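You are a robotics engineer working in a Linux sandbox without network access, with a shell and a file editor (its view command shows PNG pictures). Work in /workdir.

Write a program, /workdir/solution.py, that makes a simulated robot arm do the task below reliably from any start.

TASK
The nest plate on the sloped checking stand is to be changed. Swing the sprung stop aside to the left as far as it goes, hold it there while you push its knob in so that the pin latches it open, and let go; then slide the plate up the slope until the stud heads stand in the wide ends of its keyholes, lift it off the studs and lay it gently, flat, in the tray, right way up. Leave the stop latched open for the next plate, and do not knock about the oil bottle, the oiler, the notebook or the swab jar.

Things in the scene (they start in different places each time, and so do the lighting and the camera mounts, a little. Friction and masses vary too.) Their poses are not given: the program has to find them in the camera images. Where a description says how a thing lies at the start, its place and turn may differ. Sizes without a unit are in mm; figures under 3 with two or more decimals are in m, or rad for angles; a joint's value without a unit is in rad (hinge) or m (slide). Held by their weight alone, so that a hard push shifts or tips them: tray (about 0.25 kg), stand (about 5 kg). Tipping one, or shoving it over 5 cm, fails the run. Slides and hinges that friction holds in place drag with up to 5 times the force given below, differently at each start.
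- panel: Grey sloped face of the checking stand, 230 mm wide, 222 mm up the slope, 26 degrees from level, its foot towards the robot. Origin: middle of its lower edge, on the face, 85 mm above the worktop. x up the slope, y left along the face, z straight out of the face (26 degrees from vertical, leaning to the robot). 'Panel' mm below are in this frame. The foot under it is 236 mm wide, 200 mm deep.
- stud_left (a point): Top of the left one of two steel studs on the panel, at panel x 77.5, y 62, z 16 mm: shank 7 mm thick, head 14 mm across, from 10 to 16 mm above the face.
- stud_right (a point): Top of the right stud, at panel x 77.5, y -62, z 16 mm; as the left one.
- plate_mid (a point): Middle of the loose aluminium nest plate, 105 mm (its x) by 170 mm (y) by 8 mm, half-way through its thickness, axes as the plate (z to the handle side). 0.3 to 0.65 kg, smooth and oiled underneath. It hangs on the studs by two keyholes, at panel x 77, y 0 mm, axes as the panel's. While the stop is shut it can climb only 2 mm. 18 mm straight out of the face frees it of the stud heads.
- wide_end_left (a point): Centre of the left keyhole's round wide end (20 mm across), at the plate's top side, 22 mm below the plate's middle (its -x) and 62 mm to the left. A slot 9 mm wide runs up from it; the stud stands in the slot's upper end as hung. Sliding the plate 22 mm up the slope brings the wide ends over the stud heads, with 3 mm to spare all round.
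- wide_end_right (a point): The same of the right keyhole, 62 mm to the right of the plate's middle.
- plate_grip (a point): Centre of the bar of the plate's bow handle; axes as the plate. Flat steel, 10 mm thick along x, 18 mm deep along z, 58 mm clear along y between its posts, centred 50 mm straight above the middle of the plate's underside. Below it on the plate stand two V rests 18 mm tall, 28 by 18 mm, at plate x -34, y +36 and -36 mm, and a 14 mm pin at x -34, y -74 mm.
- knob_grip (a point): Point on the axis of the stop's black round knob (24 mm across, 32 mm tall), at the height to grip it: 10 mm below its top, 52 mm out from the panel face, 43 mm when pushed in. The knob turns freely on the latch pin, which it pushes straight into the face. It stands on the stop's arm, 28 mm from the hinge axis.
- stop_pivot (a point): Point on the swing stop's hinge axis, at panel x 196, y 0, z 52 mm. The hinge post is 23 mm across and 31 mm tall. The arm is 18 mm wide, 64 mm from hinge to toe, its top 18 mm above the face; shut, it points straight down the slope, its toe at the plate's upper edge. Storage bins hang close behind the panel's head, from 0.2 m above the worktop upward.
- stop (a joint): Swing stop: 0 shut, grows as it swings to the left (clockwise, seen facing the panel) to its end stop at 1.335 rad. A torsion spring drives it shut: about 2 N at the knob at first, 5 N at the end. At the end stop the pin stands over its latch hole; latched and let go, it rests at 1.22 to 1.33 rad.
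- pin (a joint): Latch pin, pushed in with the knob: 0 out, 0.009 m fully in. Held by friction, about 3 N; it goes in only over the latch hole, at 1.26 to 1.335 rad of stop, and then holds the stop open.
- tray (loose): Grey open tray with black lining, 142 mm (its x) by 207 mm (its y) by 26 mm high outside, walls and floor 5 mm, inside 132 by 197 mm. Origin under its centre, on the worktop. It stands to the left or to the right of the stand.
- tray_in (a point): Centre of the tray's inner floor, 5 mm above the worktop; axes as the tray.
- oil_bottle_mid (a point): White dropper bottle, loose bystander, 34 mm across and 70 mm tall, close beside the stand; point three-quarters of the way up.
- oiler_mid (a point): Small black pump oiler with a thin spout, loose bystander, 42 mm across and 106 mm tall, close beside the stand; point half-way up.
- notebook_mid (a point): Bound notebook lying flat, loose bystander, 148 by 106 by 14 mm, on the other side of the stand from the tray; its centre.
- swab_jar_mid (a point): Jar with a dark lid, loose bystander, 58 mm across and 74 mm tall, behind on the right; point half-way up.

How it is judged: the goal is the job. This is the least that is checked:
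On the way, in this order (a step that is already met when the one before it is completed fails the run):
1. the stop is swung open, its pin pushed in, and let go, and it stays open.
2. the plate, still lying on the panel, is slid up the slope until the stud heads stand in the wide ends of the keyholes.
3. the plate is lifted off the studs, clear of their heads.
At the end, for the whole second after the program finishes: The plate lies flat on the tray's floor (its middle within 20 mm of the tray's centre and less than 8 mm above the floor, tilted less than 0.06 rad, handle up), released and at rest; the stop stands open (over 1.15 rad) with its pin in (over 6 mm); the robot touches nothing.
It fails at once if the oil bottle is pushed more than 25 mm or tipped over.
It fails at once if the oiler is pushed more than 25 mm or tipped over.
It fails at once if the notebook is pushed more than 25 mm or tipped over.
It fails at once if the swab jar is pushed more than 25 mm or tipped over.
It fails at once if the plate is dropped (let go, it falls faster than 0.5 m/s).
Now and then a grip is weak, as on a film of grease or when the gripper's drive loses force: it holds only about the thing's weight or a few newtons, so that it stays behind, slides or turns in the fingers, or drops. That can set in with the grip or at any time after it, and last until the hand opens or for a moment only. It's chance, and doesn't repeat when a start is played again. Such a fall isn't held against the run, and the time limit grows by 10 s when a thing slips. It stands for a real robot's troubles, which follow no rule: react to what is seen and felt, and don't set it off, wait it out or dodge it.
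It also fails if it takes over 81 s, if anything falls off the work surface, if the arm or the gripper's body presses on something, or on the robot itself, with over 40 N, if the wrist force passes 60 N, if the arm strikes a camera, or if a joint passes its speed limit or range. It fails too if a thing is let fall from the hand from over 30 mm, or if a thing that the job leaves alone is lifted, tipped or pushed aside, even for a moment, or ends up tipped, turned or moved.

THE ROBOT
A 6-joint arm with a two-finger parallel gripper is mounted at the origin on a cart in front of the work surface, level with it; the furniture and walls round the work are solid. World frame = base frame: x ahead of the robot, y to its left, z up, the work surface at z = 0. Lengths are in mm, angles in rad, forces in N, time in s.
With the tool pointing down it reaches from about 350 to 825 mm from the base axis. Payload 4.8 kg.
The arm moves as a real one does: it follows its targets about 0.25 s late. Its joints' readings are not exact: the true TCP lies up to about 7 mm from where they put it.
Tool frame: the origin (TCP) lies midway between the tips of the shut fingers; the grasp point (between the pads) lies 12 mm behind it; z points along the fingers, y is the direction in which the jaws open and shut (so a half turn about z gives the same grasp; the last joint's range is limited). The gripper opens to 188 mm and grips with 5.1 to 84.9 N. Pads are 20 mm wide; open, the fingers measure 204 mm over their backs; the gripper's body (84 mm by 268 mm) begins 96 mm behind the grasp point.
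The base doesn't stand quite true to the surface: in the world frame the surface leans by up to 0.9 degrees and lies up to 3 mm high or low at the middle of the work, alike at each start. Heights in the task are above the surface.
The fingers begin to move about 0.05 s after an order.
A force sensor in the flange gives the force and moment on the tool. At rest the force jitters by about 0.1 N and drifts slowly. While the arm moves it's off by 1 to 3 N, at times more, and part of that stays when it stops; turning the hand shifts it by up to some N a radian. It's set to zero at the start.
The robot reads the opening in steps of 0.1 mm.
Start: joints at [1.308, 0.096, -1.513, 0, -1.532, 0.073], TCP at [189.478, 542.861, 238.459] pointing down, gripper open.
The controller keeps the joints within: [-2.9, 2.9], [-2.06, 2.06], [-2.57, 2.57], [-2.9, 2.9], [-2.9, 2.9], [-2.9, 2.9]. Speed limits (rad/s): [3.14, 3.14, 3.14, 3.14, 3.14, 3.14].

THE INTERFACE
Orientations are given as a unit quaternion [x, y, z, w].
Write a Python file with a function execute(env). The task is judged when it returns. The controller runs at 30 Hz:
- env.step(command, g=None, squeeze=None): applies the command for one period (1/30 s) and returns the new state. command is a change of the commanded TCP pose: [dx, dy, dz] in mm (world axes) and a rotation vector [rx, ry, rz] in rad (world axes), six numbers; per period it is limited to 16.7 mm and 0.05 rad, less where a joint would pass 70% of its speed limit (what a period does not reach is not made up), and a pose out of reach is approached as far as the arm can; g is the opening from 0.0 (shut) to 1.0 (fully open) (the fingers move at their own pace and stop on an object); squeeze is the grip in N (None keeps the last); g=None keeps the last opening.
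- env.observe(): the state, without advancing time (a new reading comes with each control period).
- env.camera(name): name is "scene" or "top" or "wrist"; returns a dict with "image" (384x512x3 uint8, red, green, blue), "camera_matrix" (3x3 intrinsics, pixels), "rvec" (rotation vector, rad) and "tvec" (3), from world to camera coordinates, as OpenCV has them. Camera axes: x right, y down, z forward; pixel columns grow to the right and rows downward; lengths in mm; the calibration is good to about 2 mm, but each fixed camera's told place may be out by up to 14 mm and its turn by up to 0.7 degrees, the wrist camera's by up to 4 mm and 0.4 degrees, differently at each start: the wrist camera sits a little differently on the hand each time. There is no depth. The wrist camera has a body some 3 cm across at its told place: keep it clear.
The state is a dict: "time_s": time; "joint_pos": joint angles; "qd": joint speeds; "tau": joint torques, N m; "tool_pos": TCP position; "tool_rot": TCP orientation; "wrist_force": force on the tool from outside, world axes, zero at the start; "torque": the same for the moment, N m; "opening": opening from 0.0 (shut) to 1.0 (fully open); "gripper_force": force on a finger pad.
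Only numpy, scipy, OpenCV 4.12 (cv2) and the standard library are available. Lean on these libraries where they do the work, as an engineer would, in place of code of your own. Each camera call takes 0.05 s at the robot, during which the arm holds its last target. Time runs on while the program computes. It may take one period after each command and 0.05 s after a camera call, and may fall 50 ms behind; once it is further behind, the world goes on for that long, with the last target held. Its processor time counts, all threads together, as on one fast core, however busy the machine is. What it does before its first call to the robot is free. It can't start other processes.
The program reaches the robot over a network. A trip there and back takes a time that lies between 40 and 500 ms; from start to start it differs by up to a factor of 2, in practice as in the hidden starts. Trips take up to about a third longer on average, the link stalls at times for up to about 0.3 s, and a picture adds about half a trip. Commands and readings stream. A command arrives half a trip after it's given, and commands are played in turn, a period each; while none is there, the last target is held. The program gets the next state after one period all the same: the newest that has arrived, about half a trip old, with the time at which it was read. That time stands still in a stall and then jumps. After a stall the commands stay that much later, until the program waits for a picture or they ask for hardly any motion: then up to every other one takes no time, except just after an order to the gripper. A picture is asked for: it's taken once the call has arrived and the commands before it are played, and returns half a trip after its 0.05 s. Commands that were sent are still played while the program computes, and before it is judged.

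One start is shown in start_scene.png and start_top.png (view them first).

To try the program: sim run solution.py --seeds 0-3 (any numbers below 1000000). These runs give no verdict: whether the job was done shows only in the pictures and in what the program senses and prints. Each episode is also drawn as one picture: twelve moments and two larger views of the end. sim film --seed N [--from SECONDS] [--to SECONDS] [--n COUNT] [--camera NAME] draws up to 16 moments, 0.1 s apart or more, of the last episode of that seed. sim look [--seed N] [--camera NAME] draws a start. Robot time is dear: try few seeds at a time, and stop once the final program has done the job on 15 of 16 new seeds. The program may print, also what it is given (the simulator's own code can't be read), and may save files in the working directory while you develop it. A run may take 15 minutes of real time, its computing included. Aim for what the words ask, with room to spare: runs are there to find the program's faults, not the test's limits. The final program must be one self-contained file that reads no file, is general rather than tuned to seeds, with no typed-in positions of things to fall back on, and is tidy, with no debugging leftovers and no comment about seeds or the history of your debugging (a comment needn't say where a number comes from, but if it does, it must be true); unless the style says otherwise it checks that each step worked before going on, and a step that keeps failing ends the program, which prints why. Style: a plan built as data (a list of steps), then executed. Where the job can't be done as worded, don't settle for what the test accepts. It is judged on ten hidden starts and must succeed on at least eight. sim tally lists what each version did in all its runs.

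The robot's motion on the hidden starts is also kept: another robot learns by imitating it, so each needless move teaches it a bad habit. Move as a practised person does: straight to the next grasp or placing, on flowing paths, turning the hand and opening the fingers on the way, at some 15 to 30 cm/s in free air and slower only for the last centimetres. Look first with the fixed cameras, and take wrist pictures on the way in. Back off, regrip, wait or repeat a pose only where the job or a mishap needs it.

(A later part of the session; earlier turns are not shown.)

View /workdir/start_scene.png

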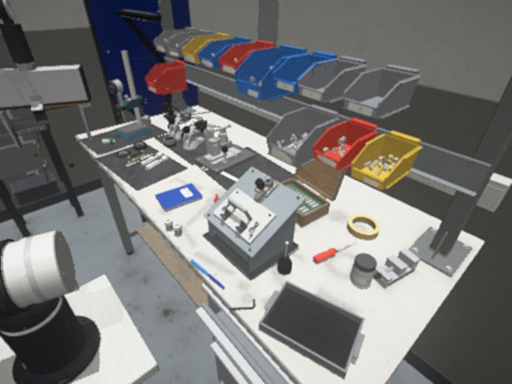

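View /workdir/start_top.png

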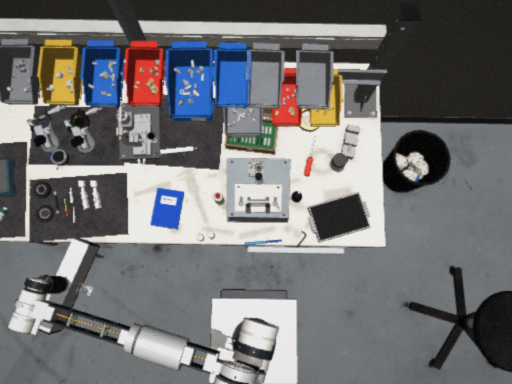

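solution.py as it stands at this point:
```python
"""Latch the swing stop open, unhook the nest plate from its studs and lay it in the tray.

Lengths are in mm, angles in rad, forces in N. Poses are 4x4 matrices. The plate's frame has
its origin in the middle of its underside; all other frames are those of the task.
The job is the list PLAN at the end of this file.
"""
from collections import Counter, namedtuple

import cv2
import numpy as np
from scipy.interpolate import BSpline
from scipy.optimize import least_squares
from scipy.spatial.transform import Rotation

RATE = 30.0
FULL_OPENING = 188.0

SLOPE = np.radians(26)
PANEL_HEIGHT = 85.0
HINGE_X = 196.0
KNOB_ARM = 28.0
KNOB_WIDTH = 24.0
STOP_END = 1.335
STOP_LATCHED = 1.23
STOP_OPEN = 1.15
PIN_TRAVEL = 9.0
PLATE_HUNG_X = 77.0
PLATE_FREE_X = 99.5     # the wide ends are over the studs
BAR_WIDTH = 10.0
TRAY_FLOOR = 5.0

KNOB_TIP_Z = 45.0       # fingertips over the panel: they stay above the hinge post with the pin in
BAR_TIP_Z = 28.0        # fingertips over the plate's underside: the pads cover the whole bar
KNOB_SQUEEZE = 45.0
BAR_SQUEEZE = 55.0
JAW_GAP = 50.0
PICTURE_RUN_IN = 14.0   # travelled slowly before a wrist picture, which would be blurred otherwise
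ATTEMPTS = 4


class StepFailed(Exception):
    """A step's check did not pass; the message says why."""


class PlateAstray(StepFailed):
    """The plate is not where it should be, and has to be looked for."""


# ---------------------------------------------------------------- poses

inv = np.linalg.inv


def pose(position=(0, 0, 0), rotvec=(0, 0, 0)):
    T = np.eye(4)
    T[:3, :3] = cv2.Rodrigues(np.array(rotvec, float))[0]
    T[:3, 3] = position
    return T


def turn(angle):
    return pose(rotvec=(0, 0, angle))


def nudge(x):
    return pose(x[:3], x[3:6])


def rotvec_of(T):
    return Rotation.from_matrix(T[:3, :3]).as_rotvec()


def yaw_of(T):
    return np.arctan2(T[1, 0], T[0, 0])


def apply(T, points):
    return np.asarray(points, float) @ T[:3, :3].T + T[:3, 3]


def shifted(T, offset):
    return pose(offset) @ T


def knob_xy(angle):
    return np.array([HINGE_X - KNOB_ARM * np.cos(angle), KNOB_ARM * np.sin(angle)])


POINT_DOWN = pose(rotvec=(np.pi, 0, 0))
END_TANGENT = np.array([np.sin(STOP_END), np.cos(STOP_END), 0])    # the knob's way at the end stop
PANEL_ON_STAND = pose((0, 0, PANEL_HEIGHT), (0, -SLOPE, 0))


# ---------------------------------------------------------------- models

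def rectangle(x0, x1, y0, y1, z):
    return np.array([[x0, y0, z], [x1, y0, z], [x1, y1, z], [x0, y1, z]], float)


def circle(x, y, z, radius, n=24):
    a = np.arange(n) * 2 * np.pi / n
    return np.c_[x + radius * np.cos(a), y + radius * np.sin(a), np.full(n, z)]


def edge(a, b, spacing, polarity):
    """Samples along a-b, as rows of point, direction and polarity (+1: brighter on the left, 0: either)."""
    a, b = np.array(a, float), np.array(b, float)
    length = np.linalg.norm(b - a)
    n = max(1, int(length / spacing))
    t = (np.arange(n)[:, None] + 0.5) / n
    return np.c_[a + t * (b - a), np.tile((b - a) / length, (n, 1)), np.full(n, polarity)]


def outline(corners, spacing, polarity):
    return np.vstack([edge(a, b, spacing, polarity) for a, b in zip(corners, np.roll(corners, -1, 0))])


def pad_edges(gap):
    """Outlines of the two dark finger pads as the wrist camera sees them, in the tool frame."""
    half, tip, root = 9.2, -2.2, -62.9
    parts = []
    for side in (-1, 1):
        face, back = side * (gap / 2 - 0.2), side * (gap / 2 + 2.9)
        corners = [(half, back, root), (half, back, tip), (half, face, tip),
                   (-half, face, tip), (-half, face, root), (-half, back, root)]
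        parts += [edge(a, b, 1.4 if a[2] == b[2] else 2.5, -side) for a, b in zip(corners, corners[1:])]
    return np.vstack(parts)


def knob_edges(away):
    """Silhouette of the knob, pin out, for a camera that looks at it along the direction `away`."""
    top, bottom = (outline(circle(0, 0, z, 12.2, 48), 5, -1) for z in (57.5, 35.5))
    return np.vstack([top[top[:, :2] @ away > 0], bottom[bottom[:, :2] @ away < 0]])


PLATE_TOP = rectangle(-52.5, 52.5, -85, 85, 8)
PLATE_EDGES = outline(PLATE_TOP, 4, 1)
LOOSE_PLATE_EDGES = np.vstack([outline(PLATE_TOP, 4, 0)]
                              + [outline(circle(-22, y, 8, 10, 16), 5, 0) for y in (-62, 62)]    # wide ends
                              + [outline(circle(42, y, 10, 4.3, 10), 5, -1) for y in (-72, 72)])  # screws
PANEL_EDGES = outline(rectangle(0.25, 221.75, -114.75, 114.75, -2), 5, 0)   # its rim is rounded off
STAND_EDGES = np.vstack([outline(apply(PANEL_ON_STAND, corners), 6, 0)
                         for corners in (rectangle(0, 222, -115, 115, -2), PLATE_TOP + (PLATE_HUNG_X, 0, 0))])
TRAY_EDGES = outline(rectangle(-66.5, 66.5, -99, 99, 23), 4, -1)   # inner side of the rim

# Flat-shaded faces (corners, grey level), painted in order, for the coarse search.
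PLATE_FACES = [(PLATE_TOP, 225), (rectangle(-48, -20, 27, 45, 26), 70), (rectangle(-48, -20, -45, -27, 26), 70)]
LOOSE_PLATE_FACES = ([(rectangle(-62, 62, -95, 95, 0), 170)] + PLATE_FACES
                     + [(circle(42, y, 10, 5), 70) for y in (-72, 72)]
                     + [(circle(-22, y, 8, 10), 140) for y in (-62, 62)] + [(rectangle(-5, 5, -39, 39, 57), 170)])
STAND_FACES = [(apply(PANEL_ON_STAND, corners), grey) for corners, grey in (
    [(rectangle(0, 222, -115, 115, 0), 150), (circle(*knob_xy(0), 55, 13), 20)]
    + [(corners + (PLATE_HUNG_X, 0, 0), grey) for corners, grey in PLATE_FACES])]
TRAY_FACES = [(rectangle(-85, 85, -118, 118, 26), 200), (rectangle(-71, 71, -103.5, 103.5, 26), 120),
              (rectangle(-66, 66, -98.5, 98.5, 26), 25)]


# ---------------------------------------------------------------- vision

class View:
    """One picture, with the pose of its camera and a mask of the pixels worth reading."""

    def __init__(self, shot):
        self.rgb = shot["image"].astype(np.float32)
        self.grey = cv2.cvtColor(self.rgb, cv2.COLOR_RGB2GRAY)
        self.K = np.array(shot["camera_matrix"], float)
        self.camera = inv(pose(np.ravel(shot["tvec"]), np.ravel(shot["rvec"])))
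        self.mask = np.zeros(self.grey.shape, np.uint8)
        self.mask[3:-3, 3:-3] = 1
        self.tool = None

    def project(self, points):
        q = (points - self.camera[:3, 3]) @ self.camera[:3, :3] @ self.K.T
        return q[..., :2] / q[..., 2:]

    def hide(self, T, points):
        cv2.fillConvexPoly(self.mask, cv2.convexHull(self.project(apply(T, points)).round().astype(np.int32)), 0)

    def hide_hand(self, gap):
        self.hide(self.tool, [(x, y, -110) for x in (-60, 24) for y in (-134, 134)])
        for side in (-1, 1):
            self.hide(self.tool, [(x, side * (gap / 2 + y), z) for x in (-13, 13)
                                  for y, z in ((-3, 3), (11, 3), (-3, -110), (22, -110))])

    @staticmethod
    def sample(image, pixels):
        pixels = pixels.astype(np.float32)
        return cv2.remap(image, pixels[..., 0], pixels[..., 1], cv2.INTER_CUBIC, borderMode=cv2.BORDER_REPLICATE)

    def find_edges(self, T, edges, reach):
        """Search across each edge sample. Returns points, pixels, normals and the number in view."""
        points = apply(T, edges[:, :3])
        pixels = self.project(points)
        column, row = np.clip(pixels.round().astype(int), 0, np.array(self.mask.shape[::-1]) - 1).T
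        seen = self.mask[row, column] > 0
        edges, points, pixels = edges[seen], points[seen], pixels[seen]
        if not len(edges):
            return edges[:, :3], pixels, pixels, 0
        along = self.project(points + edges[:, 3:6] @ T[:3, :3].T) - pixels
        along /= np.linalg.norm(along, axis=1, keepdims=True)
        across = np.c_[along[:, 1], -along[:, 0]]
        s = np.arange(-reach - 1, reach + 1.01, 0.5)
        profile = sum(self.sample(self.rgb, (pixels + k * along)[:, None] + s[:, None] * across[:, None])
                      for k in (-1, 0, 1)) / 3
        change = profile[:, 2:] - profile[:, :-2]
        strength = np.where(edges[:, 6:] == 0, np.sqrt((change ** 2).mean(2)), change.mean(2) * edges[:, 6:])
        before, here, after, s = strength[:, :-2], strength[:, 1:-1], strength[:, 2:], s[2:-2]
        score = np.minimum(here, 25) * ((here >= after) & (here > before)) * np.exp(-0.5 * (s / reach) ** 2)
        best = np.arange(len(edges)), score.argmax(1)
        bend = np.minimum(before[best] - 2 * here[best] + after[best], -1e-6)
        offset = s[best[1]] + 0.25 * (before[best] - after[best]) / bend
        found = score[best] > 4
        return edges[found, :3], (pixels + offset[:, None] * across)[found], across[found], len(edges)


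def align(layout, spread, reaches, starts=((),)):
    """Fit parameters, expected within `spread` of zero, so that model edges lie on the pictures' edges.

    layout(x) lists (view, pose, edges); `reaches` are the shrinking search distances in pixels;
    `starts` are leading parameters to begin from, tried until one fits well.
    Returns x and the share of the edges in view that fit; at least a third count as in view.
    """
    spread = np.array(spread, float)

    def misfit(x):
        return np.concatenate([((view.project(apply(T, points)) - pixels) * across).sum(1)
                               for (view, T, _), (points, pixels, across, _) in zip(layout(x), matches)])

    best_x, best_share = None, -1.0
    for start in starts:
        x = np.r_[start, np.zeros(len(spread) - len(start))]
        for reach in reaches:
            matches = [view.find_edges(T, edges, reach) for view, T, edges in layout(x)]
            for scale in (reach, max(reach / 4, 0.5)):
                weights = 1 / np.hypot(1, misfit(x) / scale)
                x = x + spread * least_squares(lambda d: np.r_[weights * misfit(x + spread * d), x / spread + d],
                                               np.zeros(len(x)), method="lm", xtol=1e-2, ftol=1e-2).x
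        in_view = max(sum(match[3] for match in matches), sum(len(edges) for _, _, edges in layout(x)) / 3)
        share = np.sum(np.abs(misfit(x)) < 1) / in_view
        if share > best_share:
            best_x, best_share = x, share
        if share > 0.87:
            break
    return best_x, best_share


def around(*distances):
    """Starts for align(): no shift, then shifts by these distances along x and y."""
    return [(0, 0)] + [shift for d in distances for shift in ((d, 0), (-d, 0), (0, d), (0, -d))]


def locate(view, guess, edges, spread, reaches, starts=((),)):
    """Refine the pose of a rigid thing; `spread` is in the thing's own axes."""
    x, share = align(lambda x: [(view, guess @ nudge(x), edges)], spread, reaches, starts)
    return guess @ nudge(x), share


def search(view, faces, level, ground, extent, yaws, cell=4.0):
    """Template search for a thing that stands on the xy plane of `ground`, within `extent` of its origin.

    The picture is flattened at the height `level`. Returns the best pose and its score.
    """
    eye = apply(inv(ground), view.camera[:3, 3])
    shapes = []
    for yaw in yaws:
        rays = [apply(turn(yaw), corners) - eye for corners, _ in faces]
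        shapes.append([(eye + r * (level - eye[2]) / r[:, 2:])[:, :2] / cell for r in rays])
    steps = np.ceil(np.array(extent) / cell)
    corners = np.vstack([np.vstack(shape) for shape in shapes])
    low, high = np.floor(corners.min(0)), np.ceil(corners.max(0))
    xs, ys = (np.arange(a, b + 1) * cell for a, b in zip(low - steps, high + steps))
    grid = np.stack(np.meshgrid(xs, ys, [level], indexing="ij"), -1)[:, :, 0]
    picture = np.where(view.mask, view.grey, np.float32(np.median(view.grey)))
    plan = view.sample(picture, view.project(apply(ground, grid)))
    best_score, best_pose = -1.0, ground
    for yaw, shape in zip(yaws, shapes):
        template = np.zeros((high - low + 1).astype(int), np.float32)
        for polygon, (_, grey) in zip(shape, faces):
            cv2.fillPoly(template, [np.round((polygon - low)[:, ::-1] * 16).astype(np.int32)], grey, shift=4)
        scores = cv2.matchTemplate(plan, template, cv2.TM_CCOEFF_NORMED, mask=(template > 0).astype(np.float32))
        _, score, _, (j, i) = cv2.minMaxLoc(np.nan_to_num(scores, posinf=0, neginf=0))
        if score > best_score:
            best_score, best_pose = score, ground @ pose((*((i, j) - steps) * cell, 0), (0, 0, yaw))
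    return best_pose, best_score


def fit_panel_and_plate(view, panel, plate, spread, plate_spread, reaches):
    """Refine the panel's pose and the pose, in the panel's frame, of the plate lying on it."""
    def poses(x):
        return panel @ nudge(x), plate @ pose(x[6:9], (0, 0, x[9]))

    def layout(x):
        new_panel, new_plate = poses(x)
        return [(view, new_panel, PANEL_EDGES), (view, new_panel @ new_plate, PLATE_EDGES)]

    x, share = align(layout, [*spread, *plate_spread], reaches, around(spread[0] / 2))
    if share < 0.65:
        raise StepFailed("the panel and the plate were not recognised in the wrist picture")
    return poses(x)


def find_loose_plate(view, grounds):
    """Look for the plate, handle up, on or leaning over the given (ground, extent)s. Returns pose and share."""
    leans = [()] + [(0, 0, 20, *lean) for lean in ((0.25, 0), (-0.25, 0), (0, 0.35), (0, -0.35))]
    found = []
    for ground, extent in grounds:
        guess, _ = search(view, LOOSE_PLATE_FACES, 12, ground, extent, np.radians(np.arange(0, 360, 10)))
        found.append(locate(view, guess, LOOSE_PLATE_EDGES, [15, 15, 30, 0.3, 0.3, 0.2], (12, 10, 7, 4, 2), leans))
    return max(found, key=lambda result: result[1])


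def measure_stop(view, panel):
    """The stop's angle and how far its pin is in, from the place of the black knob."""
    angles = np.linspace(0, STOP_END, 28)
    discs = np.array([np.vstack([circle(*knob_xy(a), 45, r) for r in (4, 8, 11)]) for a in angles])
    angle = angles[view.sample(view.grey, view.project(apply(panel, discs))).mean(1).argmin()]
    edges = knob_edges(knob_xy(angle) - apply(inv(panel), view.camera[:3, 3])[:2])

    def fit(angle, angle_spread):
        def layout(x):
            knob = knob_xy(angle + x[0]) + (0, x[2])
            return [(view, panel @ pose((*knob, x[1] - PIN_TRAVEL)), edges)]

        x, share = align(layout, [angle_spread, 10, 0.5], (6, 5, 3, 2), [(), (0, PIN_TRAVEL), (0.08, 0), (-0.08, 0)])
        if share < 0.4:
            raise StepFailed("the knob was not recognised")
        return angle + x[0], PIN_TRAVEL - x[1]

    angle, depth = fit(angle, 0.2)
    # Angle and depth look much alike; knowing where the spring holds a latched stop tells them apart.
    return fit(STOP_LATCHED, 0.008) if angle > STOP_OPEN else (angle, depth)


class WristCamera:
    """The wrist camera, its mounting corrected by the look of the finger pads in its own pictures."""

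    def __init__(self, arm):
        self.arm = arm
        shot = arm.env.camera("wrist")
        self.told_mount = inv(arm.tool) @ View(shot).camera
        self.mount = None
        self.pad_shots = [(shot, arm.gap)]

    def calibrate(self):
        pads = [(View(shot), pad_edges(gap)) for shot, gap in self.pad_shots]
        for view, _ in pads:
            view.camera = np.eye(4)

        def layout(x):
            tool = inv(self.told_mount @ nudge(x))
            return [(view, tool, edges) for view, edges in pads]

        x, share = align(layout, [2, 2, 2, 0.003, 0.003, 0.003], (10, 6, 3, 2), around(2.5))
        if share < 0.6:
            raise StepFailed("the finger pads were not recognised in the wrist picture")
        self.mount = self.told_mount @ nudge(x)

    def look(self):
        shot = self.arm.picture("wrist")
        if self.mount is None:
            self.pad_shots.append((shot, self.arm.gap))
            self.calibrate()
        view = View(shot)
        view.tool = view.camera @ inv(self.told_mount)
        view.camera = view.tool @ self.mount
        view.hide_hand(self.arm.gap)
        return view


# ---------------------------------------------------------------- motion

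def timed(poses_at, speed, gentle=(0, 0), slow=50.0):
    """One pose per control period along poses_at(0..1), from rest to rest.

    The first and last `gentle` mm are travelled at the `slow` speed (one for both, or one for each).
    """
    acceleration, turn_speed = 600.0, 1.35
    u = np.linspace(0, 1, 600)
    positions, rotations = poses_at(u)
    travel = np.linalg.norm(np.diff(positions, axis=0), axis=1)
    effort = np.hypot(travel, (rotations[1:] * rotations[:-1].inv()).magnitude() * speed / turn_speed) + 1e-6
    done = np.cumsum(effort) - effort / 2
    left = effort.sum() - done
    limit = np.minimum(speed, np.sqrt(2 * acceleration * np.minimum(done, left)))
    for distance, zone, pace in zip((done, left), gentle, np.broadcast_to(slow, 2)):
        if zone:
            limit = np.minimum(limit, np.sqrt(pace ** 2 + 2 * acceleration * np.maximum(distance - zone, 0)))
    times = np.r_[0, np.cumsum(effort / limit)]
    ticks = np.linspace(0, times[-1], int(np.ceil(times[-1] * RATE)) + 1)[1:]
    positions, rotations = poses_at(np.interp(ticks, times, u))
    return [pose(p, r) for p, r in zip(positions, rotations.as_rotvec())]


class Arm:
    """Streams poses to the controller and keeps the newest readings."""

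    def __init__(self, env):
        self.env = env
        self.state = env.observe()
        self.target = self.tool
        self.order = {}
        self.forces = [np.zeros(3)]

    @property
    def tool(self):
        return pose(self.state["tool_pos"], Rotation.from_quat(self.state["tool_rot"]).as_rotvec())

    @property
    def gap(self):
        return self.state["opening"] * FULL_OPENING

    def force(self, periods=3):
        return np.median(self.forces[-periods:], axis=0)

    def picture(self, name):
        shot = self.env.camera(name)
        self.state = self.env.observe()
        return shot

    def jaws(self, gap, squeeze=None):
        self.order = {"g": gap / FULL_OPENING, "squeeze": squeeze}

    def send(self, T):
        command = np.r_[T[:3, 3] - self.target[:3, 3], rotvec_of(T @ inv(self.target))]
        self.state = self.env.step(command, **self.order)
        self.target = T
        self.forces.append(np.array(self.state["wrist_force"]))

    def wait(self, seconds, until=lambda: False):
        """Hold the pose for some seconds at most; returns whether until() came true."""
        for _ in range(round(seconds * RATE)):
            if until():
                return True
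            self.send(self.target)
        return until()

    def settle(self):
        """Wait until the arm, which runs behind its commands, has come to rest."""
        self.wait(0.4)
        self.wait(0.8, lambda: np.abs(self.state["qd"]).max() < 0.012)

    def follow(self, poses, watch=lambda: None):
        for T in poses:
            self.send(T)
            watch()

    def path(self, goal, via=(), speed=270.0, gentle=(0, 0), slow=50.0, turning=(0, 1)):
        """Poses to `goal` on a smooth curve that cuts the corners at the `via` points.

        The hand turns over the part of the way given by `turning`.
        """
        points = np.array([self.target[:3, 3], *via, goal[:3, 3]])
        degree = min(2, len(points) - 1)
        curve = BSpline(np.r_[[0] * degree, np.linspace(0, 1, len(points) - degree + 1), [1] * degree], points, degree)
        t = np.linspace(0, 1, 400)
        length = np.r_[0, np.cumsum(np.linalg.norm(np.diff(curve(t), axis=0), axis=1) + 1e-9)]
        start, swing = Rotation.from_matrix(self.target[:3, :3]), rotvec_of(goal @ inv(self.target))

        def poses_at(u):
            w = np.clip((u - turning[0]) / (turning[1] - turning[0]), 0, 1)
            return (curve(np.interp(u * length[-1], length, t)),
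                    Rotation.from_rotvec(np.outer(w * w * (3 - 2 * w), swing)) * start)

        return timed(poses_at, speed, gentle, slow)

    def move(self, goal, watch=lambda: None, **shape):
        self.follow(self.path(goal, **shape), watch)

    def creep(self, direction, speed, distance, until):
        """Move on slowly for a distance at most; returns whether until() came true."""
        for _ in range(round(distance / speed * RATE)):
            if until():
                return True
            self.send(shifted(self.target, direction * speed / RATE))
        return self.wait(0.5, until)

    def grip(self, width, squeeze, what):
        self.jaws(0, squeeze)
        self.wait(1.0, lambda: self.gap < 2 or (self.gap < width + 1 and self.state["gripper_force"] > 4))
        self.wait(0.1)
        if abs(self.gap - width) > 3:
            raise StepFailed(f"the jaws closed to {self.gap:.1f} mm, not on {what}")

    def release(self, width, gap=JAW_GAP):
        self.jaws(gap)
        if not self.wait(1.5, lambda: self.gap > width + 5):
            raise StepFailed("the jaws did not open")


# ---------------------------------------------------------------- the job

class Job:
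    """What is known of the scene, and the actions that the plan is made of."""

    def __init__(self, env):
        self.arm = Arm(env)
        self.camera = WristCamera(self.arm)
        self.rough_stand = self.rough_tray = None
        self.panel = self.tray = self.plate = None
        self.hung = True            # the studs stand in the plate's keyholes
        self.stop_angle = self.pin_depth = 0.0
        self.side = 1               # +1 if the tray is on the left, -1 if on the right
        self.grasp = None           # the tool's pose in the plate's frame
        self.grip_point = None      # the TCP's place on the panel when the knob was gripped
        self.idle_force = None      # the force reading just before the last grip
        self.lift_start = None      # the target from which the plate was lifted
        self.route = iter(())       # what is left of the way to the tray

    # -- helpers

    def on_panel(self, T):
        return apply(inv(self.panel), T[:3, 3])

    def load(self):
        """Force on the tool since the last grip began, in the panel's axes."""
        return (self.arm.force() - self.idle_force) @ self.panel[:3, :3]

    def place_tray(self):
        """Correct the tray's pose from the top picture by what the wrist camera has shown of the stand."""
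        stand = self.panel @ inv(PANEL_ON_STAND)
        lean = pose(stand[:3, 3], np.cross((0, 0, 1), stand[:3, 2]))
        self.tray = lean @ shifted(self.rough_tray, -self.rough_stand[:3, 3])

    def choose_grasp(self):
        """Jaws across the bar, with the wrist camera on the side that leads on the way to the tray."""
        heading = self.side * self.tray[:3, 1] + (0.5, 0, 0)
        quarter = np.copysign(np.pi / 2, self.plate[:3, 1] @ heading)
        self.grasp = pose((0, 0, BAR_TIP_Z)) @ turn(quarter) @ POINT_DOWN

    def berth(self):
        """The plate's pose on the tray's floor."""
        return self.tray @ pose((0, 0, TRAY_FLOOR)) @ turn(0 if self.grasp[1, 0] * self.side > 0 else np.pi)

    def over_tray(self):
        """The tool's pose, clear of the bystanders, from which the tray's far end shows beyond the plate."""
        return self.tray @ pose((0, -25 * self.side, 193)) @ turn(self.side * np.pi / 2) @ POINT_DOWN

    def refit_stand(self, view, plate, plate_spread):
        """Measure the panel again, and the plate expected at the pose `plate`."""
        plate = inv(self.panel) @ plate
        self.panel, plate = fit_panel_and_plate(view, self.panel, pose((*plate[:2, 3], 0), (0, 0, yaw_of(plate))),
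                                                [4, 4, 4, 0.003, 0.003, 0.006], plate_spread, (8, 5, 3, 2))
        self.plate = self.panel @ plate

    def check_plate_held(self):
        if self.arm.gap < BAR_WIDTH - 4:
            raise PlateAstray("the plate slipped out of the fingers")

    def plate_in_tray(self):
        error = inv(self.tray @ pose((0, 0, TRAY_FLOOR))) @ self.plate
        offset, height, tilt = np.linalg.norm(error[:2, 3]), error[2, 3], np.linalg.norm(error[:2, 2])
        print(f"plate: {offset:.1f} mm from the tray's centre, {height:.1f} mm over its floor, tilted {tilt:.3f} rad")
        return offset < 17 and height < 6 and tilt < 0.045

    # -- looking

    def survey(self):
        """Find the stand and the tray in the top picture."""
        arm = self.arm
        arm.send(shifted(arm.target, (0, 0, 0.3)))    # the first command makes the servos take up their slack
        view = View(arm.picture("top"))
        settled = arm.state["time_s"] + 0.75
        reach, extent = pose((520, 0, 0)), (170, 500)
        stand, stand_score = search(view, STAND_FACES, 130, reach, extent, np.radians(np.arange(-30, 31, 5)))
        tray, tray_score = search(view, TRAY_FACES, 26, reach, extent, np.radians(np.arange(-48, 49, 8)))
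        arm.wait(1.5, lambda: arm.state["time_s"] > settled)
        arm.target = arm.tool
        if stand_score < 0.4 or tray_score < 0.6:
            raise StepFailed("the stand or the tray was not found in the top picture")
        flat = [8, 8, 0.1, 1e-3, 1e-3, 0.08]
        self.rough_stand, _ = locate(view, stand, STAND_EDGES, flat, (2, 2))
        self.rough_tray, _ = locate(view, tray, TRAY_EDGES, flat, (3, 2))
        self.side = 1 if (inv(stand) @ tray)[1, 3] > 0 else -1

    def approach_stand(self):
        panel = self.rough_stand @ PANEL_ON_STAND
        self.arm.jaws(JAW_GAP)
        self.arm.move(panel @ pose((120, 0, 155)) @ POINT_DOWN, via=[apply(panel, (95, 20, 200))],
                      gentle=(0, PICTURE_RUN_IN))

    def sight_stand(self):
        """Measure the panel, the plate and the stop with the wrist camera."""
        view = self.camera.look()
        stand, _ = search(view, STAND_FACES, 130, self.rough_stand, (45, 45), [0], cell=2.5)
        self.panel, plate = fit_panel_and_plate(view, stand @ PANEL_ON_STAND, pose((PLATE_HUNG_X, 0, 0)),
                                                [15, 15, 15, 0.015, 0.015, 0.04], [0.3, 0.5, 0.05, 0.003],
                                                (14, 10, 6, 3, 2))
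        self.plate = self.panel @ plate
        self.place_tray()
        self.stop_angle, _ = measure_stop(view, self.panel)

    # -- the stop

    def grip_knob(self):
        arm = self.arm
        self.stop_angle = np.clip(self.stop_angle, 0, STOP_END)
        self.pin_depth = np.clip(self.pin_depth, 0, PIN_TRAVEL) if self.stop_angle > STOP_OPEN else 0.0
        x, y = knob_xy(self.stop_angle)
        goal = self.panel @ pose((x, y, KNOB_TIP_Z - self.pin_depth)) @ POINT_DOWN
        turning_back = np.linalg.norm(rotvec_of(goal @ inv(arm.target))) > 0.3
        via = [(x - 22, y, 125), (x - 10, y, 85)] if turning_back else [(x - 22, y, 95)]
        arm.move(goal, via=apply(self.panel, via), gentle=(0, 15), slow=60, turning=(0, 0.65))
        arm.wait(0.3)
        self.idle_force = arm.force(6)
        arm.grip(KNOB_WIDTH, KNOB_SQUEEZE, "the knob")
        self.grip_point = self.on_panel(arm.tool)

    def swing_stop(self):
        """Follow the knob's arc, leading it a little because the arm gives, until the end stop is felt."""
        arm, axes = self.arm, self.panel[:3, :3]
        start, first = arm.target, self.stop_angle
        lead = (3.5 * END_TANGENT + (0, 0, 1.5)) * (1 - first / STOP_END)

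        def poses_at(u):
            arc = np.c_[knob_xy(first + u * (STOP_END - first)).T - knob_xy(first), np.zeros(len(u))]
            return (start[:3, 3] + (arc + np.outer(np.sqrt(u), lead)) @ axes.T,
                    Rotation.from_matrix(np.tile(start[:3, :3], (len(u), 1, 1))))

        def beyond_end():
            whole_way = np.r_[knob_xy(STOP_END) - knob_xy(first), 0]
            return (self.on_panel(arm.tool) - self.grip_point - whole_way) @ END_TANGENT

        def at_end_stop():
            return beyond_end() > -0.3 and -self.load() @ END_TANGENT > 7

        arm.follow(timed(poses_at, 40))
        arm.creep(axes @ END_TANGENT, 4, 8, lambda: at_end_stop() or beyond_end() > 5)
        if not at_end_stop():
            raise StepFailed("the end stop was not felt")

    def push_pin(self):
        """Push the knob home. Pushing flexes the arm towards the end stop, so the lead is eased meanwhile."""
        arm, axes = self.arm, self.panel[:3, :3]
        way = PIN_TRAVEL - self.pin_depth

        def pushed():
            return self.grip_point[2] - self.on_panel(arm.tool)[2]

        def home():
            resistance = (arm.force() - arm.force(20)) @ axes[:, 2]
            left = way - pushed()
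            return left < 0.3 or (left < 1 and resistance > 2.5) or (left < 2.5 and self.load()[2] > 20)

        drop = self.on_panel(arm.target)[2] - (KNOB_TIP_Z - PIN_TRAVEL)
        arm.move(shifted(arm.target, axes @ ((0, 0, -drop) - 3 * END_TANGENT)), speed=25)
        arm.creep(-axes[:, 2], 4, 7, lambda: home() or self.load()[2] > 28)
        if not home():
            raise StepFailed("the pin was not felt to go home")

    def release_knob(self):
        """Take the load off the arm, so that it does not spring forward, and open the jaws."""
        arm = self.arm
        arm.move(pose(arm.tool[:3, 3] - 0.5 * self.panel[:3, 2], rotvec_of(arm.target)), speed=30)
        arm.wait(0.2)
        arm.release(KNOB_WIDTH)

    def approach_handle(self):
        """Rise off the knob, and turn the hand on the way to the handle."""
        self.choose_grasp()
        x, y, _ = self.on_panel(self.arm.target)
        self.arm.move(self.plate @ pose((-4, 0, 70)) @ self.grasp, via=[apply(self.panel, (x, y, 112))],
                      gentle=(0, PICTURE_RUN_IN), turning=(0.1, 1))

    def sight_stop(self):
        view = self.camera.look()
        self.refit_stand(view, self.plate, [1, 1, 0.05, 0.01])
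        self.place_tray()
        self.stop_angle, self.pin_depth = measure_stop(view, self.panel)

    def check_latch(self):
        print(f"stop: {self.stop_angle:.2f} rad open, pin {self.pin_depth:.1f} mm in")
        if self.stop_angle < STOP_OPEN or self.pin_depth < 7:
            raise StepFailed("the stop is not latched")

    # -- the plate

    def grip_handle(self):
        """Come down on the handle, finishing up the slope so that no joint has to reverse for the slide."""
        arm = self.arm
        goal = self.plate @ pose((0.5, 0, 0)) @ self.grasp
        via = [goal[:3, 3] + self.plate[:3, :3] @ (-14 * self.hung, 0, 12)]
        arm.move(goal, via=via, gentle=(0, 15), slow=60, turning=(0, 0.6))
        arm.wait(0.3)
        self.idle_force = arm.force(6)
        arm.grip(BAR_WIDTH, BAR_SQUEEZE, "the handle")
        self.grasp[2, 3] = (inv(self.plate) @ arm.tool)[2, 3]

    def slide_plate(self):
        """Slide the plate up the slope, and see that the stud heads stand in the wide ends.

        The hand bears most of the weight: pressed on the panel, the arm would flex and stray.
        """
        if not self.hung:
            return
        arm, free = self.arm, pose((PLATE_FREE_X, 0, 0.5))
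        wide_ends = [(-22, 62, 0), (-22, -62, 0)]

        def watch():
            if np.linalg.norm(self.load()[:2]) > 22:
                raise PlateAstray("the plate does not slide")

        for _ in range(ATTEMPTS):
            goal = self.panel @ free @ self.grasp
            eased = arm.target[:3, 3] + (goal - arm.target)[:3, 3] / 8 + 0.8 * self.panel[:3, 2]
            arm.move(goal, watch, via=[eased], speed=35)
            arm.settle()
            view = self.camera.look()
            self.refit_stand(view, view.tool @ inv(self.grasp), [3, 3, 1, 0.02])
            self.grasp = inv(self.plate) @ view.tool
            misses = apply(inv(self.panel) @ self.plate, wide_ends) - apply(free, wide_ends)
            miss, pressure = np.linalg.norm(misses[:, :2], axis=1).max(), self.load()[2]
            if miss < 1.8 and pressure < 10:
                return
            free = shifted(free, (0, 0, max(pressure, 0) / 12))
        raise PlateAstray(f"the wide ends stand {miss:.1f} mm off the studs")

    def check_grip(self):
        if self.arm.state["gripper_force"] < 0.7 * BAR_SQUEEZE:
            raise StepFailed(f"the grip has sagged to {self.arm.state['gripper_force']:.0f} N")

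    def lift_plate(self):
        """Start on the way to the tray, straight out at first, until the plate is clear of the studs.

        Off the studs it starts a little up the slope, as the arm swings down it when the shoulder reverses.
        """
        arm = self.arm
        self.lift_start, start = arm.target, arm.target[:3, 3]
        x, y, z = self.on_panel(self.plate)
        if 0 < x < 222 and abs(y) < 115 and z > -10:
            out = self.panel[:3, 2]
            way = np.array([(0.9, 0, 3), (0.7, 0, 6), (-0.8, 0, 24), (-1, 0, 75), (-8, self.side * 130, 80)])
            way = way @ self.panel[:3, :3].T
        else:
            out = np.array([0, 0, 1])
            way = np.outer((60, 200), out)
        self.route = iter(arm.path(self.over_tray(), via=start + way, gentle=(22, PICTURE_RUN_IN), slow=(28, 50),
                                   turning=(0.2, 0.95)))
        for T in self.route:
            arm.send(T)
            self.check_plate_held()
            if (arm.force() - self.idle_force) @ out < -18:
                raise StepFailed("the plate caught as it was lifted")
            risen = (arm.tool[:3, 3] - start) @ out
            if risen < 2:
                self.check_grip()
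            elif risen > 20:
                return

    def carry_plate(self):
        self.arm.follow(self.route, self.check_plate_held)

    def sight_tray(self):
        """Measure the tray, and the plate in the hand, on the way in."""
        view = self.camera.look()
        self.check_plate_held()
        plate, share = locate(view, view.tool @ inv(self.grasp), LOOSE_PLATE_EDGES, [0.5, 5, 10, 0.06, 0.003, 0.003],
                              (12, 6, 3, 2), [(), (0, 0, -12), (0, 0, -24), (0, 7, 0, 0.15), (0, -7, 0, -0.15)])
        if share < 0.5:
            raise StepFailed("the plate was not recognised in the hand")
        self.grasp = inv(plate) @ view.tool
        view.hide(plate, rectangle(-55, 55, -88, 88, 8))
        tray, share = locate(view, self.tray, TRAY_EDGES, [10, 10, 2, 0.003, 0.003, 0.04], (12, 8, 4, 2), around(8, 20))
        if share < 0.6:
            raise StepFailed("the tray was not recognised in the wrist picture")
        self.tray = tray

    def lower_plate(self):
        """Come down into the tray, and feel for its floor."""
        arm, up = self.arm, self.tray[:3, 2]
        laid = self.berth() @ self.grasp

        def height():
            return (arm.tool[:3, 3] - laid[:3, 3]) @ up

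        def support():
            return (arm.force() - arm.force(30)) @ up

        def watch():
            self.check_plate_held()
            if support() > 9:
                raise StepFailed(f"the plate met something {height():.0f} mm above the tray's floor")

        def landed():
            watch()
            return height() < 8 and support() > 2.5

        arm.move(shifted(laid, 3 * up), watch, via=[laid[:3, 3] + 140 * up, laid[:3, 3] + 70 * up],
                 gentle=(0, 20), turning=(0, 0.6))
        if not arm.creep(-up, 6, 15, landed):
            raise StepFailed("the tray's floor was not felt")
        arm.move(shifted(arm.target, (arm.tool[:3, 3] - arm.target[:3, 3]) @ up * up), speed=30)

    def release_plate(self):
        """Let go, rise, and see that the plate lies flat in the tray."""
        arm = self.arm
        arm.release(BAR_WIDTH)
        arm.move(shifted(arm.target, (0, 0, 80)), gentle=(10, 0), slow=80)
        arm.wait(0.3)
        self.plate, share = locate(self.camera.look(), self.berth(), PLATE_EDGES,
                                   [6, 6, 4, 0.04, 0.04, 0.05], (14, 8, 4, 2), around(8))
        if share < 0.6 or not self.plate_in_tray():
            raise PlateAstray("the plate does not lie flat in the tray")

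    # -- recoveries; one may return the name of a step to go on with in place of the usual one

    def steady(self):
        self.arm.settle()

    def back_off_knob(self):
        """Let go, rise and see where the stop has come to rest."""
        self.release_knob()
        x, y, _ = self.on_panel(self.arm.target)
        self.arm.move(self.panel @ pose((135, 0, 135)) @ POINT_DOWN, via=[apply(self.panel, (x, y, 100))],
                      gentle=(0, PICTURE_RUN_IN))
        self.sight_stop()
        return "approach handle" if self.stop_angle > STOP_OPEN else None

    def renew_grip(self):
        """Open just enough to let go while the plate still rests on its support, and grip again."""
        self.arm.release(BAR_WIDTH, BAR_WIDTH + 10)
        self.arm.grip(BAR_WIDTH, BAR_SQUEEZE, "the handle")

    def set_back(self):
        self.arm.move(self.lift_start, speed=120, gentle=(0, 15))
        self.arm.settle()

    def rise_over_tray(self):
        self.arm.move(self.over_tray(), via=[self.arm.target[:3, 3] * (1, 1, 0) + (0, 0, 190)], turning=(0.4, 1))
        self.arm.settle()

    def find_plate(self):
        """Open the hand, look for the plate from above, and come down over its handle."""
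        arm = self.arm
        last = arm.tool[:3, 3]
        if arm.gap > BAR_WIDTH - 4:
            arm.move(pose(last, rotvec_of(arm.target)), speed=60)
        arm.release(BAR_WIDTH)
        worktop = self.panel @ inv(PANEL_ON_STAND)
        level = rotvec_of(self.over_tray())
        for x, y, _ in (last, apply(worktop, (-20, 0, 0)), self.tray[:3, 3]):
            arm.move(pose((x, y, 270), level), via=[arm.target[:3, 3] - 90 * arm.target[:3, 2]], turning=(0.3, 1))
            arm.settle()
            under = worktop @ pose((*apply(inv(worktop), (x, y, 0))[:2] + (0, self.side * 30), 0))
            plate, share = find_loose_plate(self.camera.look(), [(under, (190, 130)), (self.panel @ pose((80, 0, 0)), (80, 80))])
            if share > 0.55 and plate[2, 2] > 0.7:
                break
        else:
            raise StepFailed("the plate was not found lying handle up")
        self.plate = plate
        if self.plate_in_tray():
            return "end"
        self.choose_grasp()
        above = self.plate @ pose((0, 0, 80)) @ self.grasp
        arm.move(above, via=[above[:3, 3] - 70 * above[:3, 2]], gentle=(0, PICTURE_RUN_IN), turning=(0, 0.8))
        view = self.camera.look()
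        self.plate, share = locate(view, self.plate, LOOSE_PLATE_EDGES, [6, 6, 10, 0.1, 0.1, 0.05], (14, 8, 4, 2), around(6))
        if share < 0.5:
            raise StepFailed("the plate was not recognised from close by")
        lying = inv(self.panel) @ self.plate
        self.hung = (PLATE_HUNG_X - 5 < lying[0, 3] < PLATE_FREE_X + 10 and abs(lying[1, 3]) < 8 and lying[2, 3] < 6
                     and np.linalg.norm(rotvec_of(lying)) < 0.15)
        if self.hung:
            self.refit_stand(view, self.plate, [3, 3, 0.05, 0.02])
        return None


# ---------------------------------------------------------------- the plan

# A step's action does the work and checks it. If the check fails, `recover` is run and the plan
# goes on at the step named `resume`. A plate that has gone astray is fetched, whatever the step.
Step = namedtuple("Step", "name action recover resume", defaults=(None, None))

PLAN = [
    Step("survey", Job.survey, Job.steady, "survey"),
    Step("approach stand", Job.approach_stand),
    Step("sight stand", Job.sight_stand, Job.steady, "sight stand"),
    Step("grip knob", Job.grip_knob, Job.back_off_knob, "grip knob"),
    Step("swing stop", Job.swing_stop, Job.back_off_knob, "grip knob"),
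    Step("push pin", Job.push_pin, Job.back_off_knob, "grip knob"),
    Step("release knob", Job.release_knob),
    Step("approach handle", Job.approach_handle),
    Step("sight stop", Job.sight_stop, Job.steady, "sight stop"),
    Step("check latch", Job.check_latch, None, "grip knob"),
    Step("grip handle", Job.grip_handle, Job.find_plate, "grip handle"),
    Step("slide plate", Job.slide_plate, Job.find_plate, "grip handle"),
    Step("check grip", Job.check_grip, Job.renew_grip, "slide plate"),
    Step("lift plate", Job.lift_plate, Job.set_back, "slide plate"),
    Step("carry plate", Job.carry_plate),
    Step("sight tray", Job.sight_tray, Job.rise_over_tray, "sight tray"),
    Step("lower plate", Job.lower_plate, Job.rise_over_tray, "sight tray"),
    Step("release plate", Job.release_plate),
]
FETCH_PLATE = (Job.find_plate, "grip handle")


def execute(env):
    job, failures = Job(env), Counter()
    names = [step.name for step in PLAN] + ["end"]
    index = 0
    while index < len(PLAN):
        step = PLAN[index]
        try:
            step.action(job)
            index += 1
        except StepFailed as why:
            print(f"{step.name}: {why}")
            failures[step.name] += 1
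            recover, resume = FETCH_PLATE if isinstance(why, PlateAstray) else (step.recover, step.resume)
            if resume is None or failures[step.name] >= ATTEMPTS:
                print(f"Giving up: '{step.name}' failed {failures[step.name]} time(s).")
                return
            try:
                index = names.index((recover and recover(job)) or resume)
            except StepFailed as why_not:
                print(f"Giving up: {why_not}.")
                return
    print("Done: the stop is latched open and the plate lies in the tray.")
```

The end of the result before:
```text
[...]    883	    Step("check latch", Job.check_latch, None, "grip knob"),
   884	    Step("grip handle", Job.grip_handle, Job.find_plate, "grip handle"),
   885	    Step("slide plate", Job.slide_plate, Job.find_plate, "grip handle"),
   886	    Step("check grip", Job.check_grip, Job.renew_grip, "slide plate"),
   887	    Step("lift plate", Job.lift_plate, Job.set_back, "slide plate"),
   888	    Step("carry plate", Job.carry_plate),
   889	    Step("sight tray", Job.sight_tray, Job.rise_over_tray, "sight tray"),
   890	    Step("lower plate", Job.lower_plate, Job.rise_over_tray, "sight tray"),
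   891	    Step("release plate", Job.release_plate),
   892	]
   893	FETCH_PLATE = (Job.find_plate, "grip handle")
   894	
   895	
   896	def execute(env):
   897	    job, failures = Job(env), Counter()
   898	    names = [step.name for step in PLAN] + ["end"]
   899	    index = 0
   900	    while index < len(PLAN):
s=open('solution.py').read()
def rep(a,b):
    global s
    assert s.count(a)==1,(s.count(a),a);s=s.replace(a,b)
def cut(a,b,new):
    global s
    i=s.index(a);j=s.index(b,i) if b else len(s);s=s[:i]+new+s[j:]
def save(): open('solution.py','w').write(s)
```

```bash
cd /workdir && python3 - <<'E'
exec(open('ed.py').read())
rep("""            plate, share = find_loose_plate(self.camera.look(), [(under, (190, 130)), (self.panel @ pose((80, 0, 0)), (80, 80))])
""","""            grounds = [(under, (190, 130)), (self.panel @ pose((80, 0, 0)), (80, 80))]
            plate, share = find_loose_plate(self.camera.look(), grounds)
""")
rep("""        self.plate, share = locate(view, self.plate, LOOSE_PLATE_EDGES, [6, 6, 10, 0.1, 0.1, 0.05], (14, 8, 4, 2), around(6))
""","""        self.plate, share = locate(view, self.plate, LOOSE_PLATE_EDGES, [6, 6, 10, 0.1, 0.1, 0.05],
                                   (14, 8, 4, 2), around(6))
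""")
rep("so that no joint has to reverse for the slide","so that the elbow need not reverse for the slide")
rep("""            if support() > 9:
                raise StepFailed(f"the plate met something {height():.0f} mm above the tray's floor")

        def landed():
            watch()
            return height() < 8 and support() > 2.5
""","""            if height() >= near and support() > 9:
                raise StepFailed(f"the plate met something {height():.0f} mm above the tray's floor")

        def landed():
            watch()
            return height() < near and support() > 2.5
""")
rep("""        laid = self.berth() @ self.grasp

""","""        laid = self.berth() @ self.grasp
        near = 8    # a touch below this height is the floor's

""")
save()
E
awk 'length>120{print FILENAME": "FNR}' solution.py; python3 -m pyflakes solution.py 2>&1 | head; sed -n 895,940p solution.py; sim run solution.py --seeds 100-103
```

```text
]
FETCH_PLATE = (Job.find_plate, "grip handle")


def execute(env):
    job, failures = Job(env), Counter()
    names = [step.name for step in PLAN] + ["end"]
    index = 0
    while index < len(PLAN):
        step = PLAN[index]
        try:
            step.action(job)
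            index += 1
        except StepFailed as why:
            print(f"{step.name}: {why}")
            failures[step.name] += 1
            recover, resume = FETCH_PLATE if isinstance(why, PlateAstray) else (step.recover, step.resume)
            if resume is None or failures[step.name] >= ATTEMPTS:
                print(f"Giving up: '{step.name}' failed {failures[step.name]} time(s).")
                return
            try:
                index = names.index((recover and recover(job)) or resume)
            except StepFailed as why_not:
                print(f"Giving up: {why_not}.")
                return
    print("Done: the stop is latched open and the plate lies in the tray.")
seed 100: ran (26.45 s, 0.38 s of it while the program computed)
  peaks (forces smoothed over 0.04 s; joint_speed as a share of its limit): {'wrist_N': 19.04, 'joint_speed': 0.42}
  printed:
    stop: 1.23 rad open, pin 9.9 mm in
    plate: 1.0 mm from the tray's centre, -4.9 mm over its floor, tilted 0.003 rad
    Done: the stop is latched open and the plate lies in the tray.
seed 101: ran (24.95 s, 0.28 s of it while the program computed)
  peaks (forces smoothed over 0.04 s; joint_speed as a share of its limit): {'wrist_N': 14.35, 'joint_speed': 0.42}
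  printed:
    stop: 1.23 rad open, pin 8.4 mm in
    plate: 0.9 mm from the tray's centre, 0.7 mm over its floor, tilted 0.006 rad
    Done: the stop is latched open and the plate lies in the tray.
seed 102: ran (24.82 s, 0.34 s of it while the program computed)
  peaks (forces smoothed over 0.04 s; joint_speed as a share of its limit): {'wrist_N': 15.04, 'joint_speed': 0.38}
  printed:
    stop: 1.22 rad open, pin 9.7 mm in
    plate: 1.2 mm from the tray's centre, -0.2 mm over its floor, tilted 0.007 rad
    Done: the stop is latched open and the plate lies in the tray.
seed 103: ran (25.57 s, 0.27 s of it while the program computed)
  peaks (forces smoothed over 0.04 s; joint_speed as a share of its limit): {'wrist_N': 15.59, 'joint_speed': 0.39}
  printed:
    stop: 1.23 rad open, pin 8.8 mm in
    plate: 1.2 mm from the tray's centre, 2.1 mm over its floor, tilted 0.006 rad
    Done: the stop is latched open and the plate lies in the tray.
seed 100 drawn, picture: /workdir/pics/film_40_100.png
seed 101 drawn, picture: /workdir/pics/film_40_101.png
seed 102 drawn, picture: /workdir/pics/film_40_102.png
seed 103 drawn, picture: /workdir/pics/film_40_103.png
4 run
```

View /workdir/pics/film_40_100.png

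```bash
cd /workdir && sim run solution.py --seeds 104-107
```

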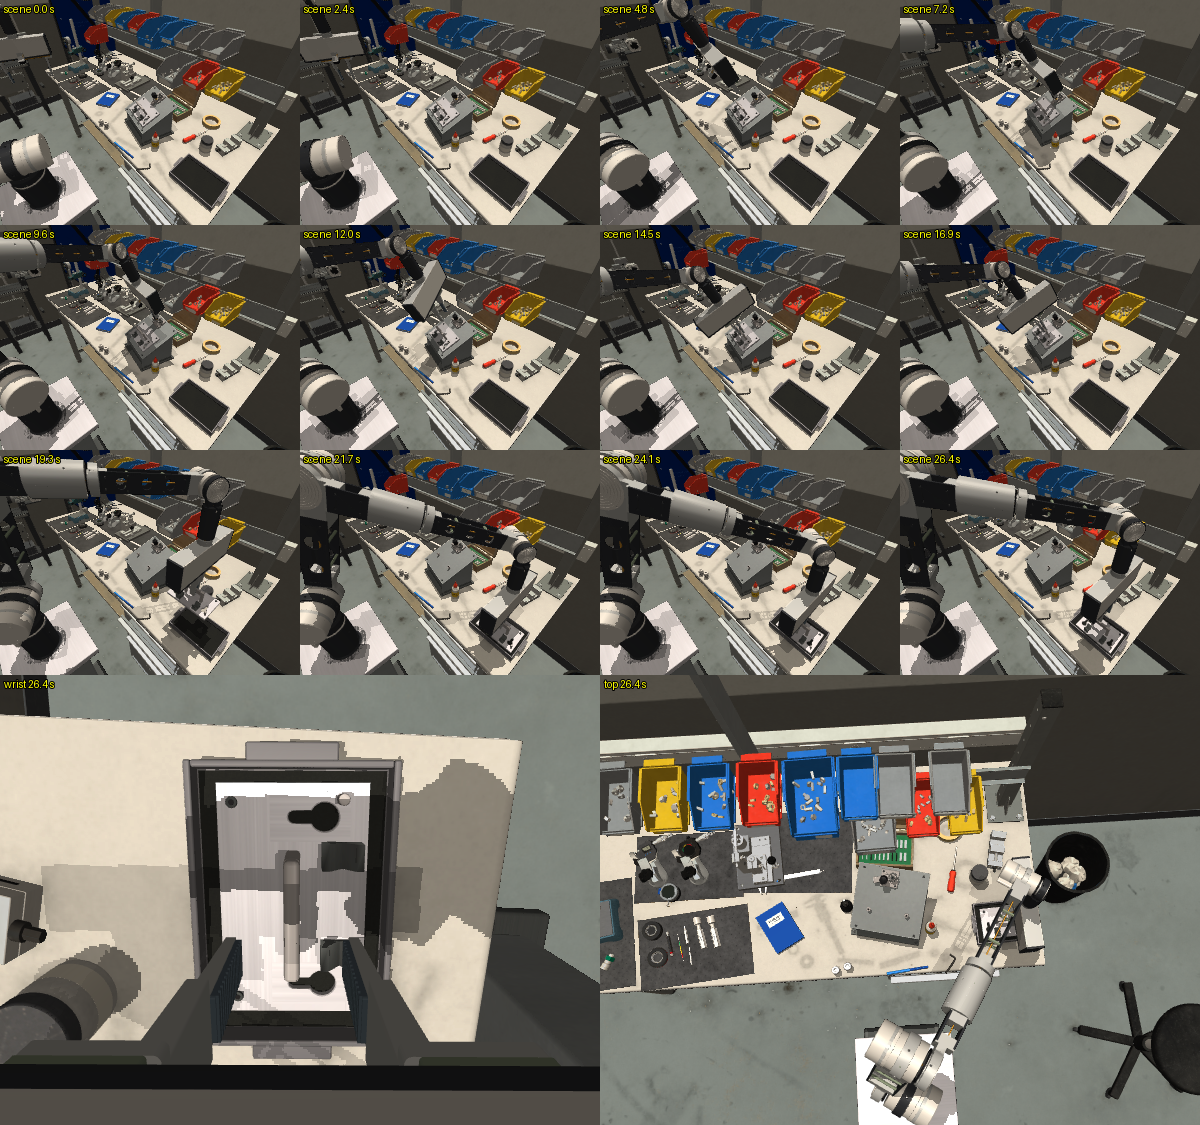

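```text
seed 104: ran (25.79 s, 0.33 s of it while the program computed)
  peaks (forces smoothed over 0.04 s; joint_speed as a share of its limit): {'wrist_N': 15.23, 'joint_speed': 0.38}
  printed:
    stop: 1.23 rad open, pin 8.5 mm in
    plate: 0.7 mm from the tray's centre, -0.6 mm over its floor, tilted 0.009 rad
    Done: the stop is latched open and the plate lies in the tray.
seed 105: ran (24.75 s, 0.27 s of it while the program computed)
  peaks (forces smoothed over 0.04 s; joint_speed as a share of its limit): {'wrist_N': 15.18, 'joint_speed': 0.4}
  printed:
    stop: 1.23 rad open, pin 9.4 mm in
    plate: 1.0 mm from the tray's centre, 0.2 mm over its floor, tilted 0.011 rad
    Done: the stop is latched open and the plate lies in the tray.
seed 106: ran (26.42 s, 0.27 s of it while the program computed)
  peaks (forces smoothed over 0.04 s; joint_speed as a share of its limit): {'wrist_N': 16.77, 'joint_speed': 0.4}
  printed:
    stop: 1.23 rad open, pin 9.2 mm in
    lift plate: the grip has sagged to 34 N
    plate: 0.9 mm from the tray's centre, 1.0 mm over its floor, tilted 0.008 rad
    Done: the stop is latched open and the plate lies in the tray.
seed 107: ran (25.67 s, 0.35 s of it while the program computed)
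  peaks (forces smoothed over 0.04 s; joint_speed as a share of its limit): {'wrist_N': 15.01, 'joint_speed': 0.39}
  printed:
    stop: 1.23 rad open, pin 7.5 mm in
    plate: 0.8 mm from the tray's centre, 0.5 mm over its floor, tilted 0.009 rad
    Done: the stop is latched open and the plate lies in the tray.
seed 104 drawn, picture: /workdir/pics/film_44_104.png
seed 105 drawn, picture: /workdir/pics/film_44_105.png
seed 106 drawn, picture: /workdir/pics/film_44_106.png
seed 107 drawn, picture: /workdir/pics/film_44_107.png
4 run
```

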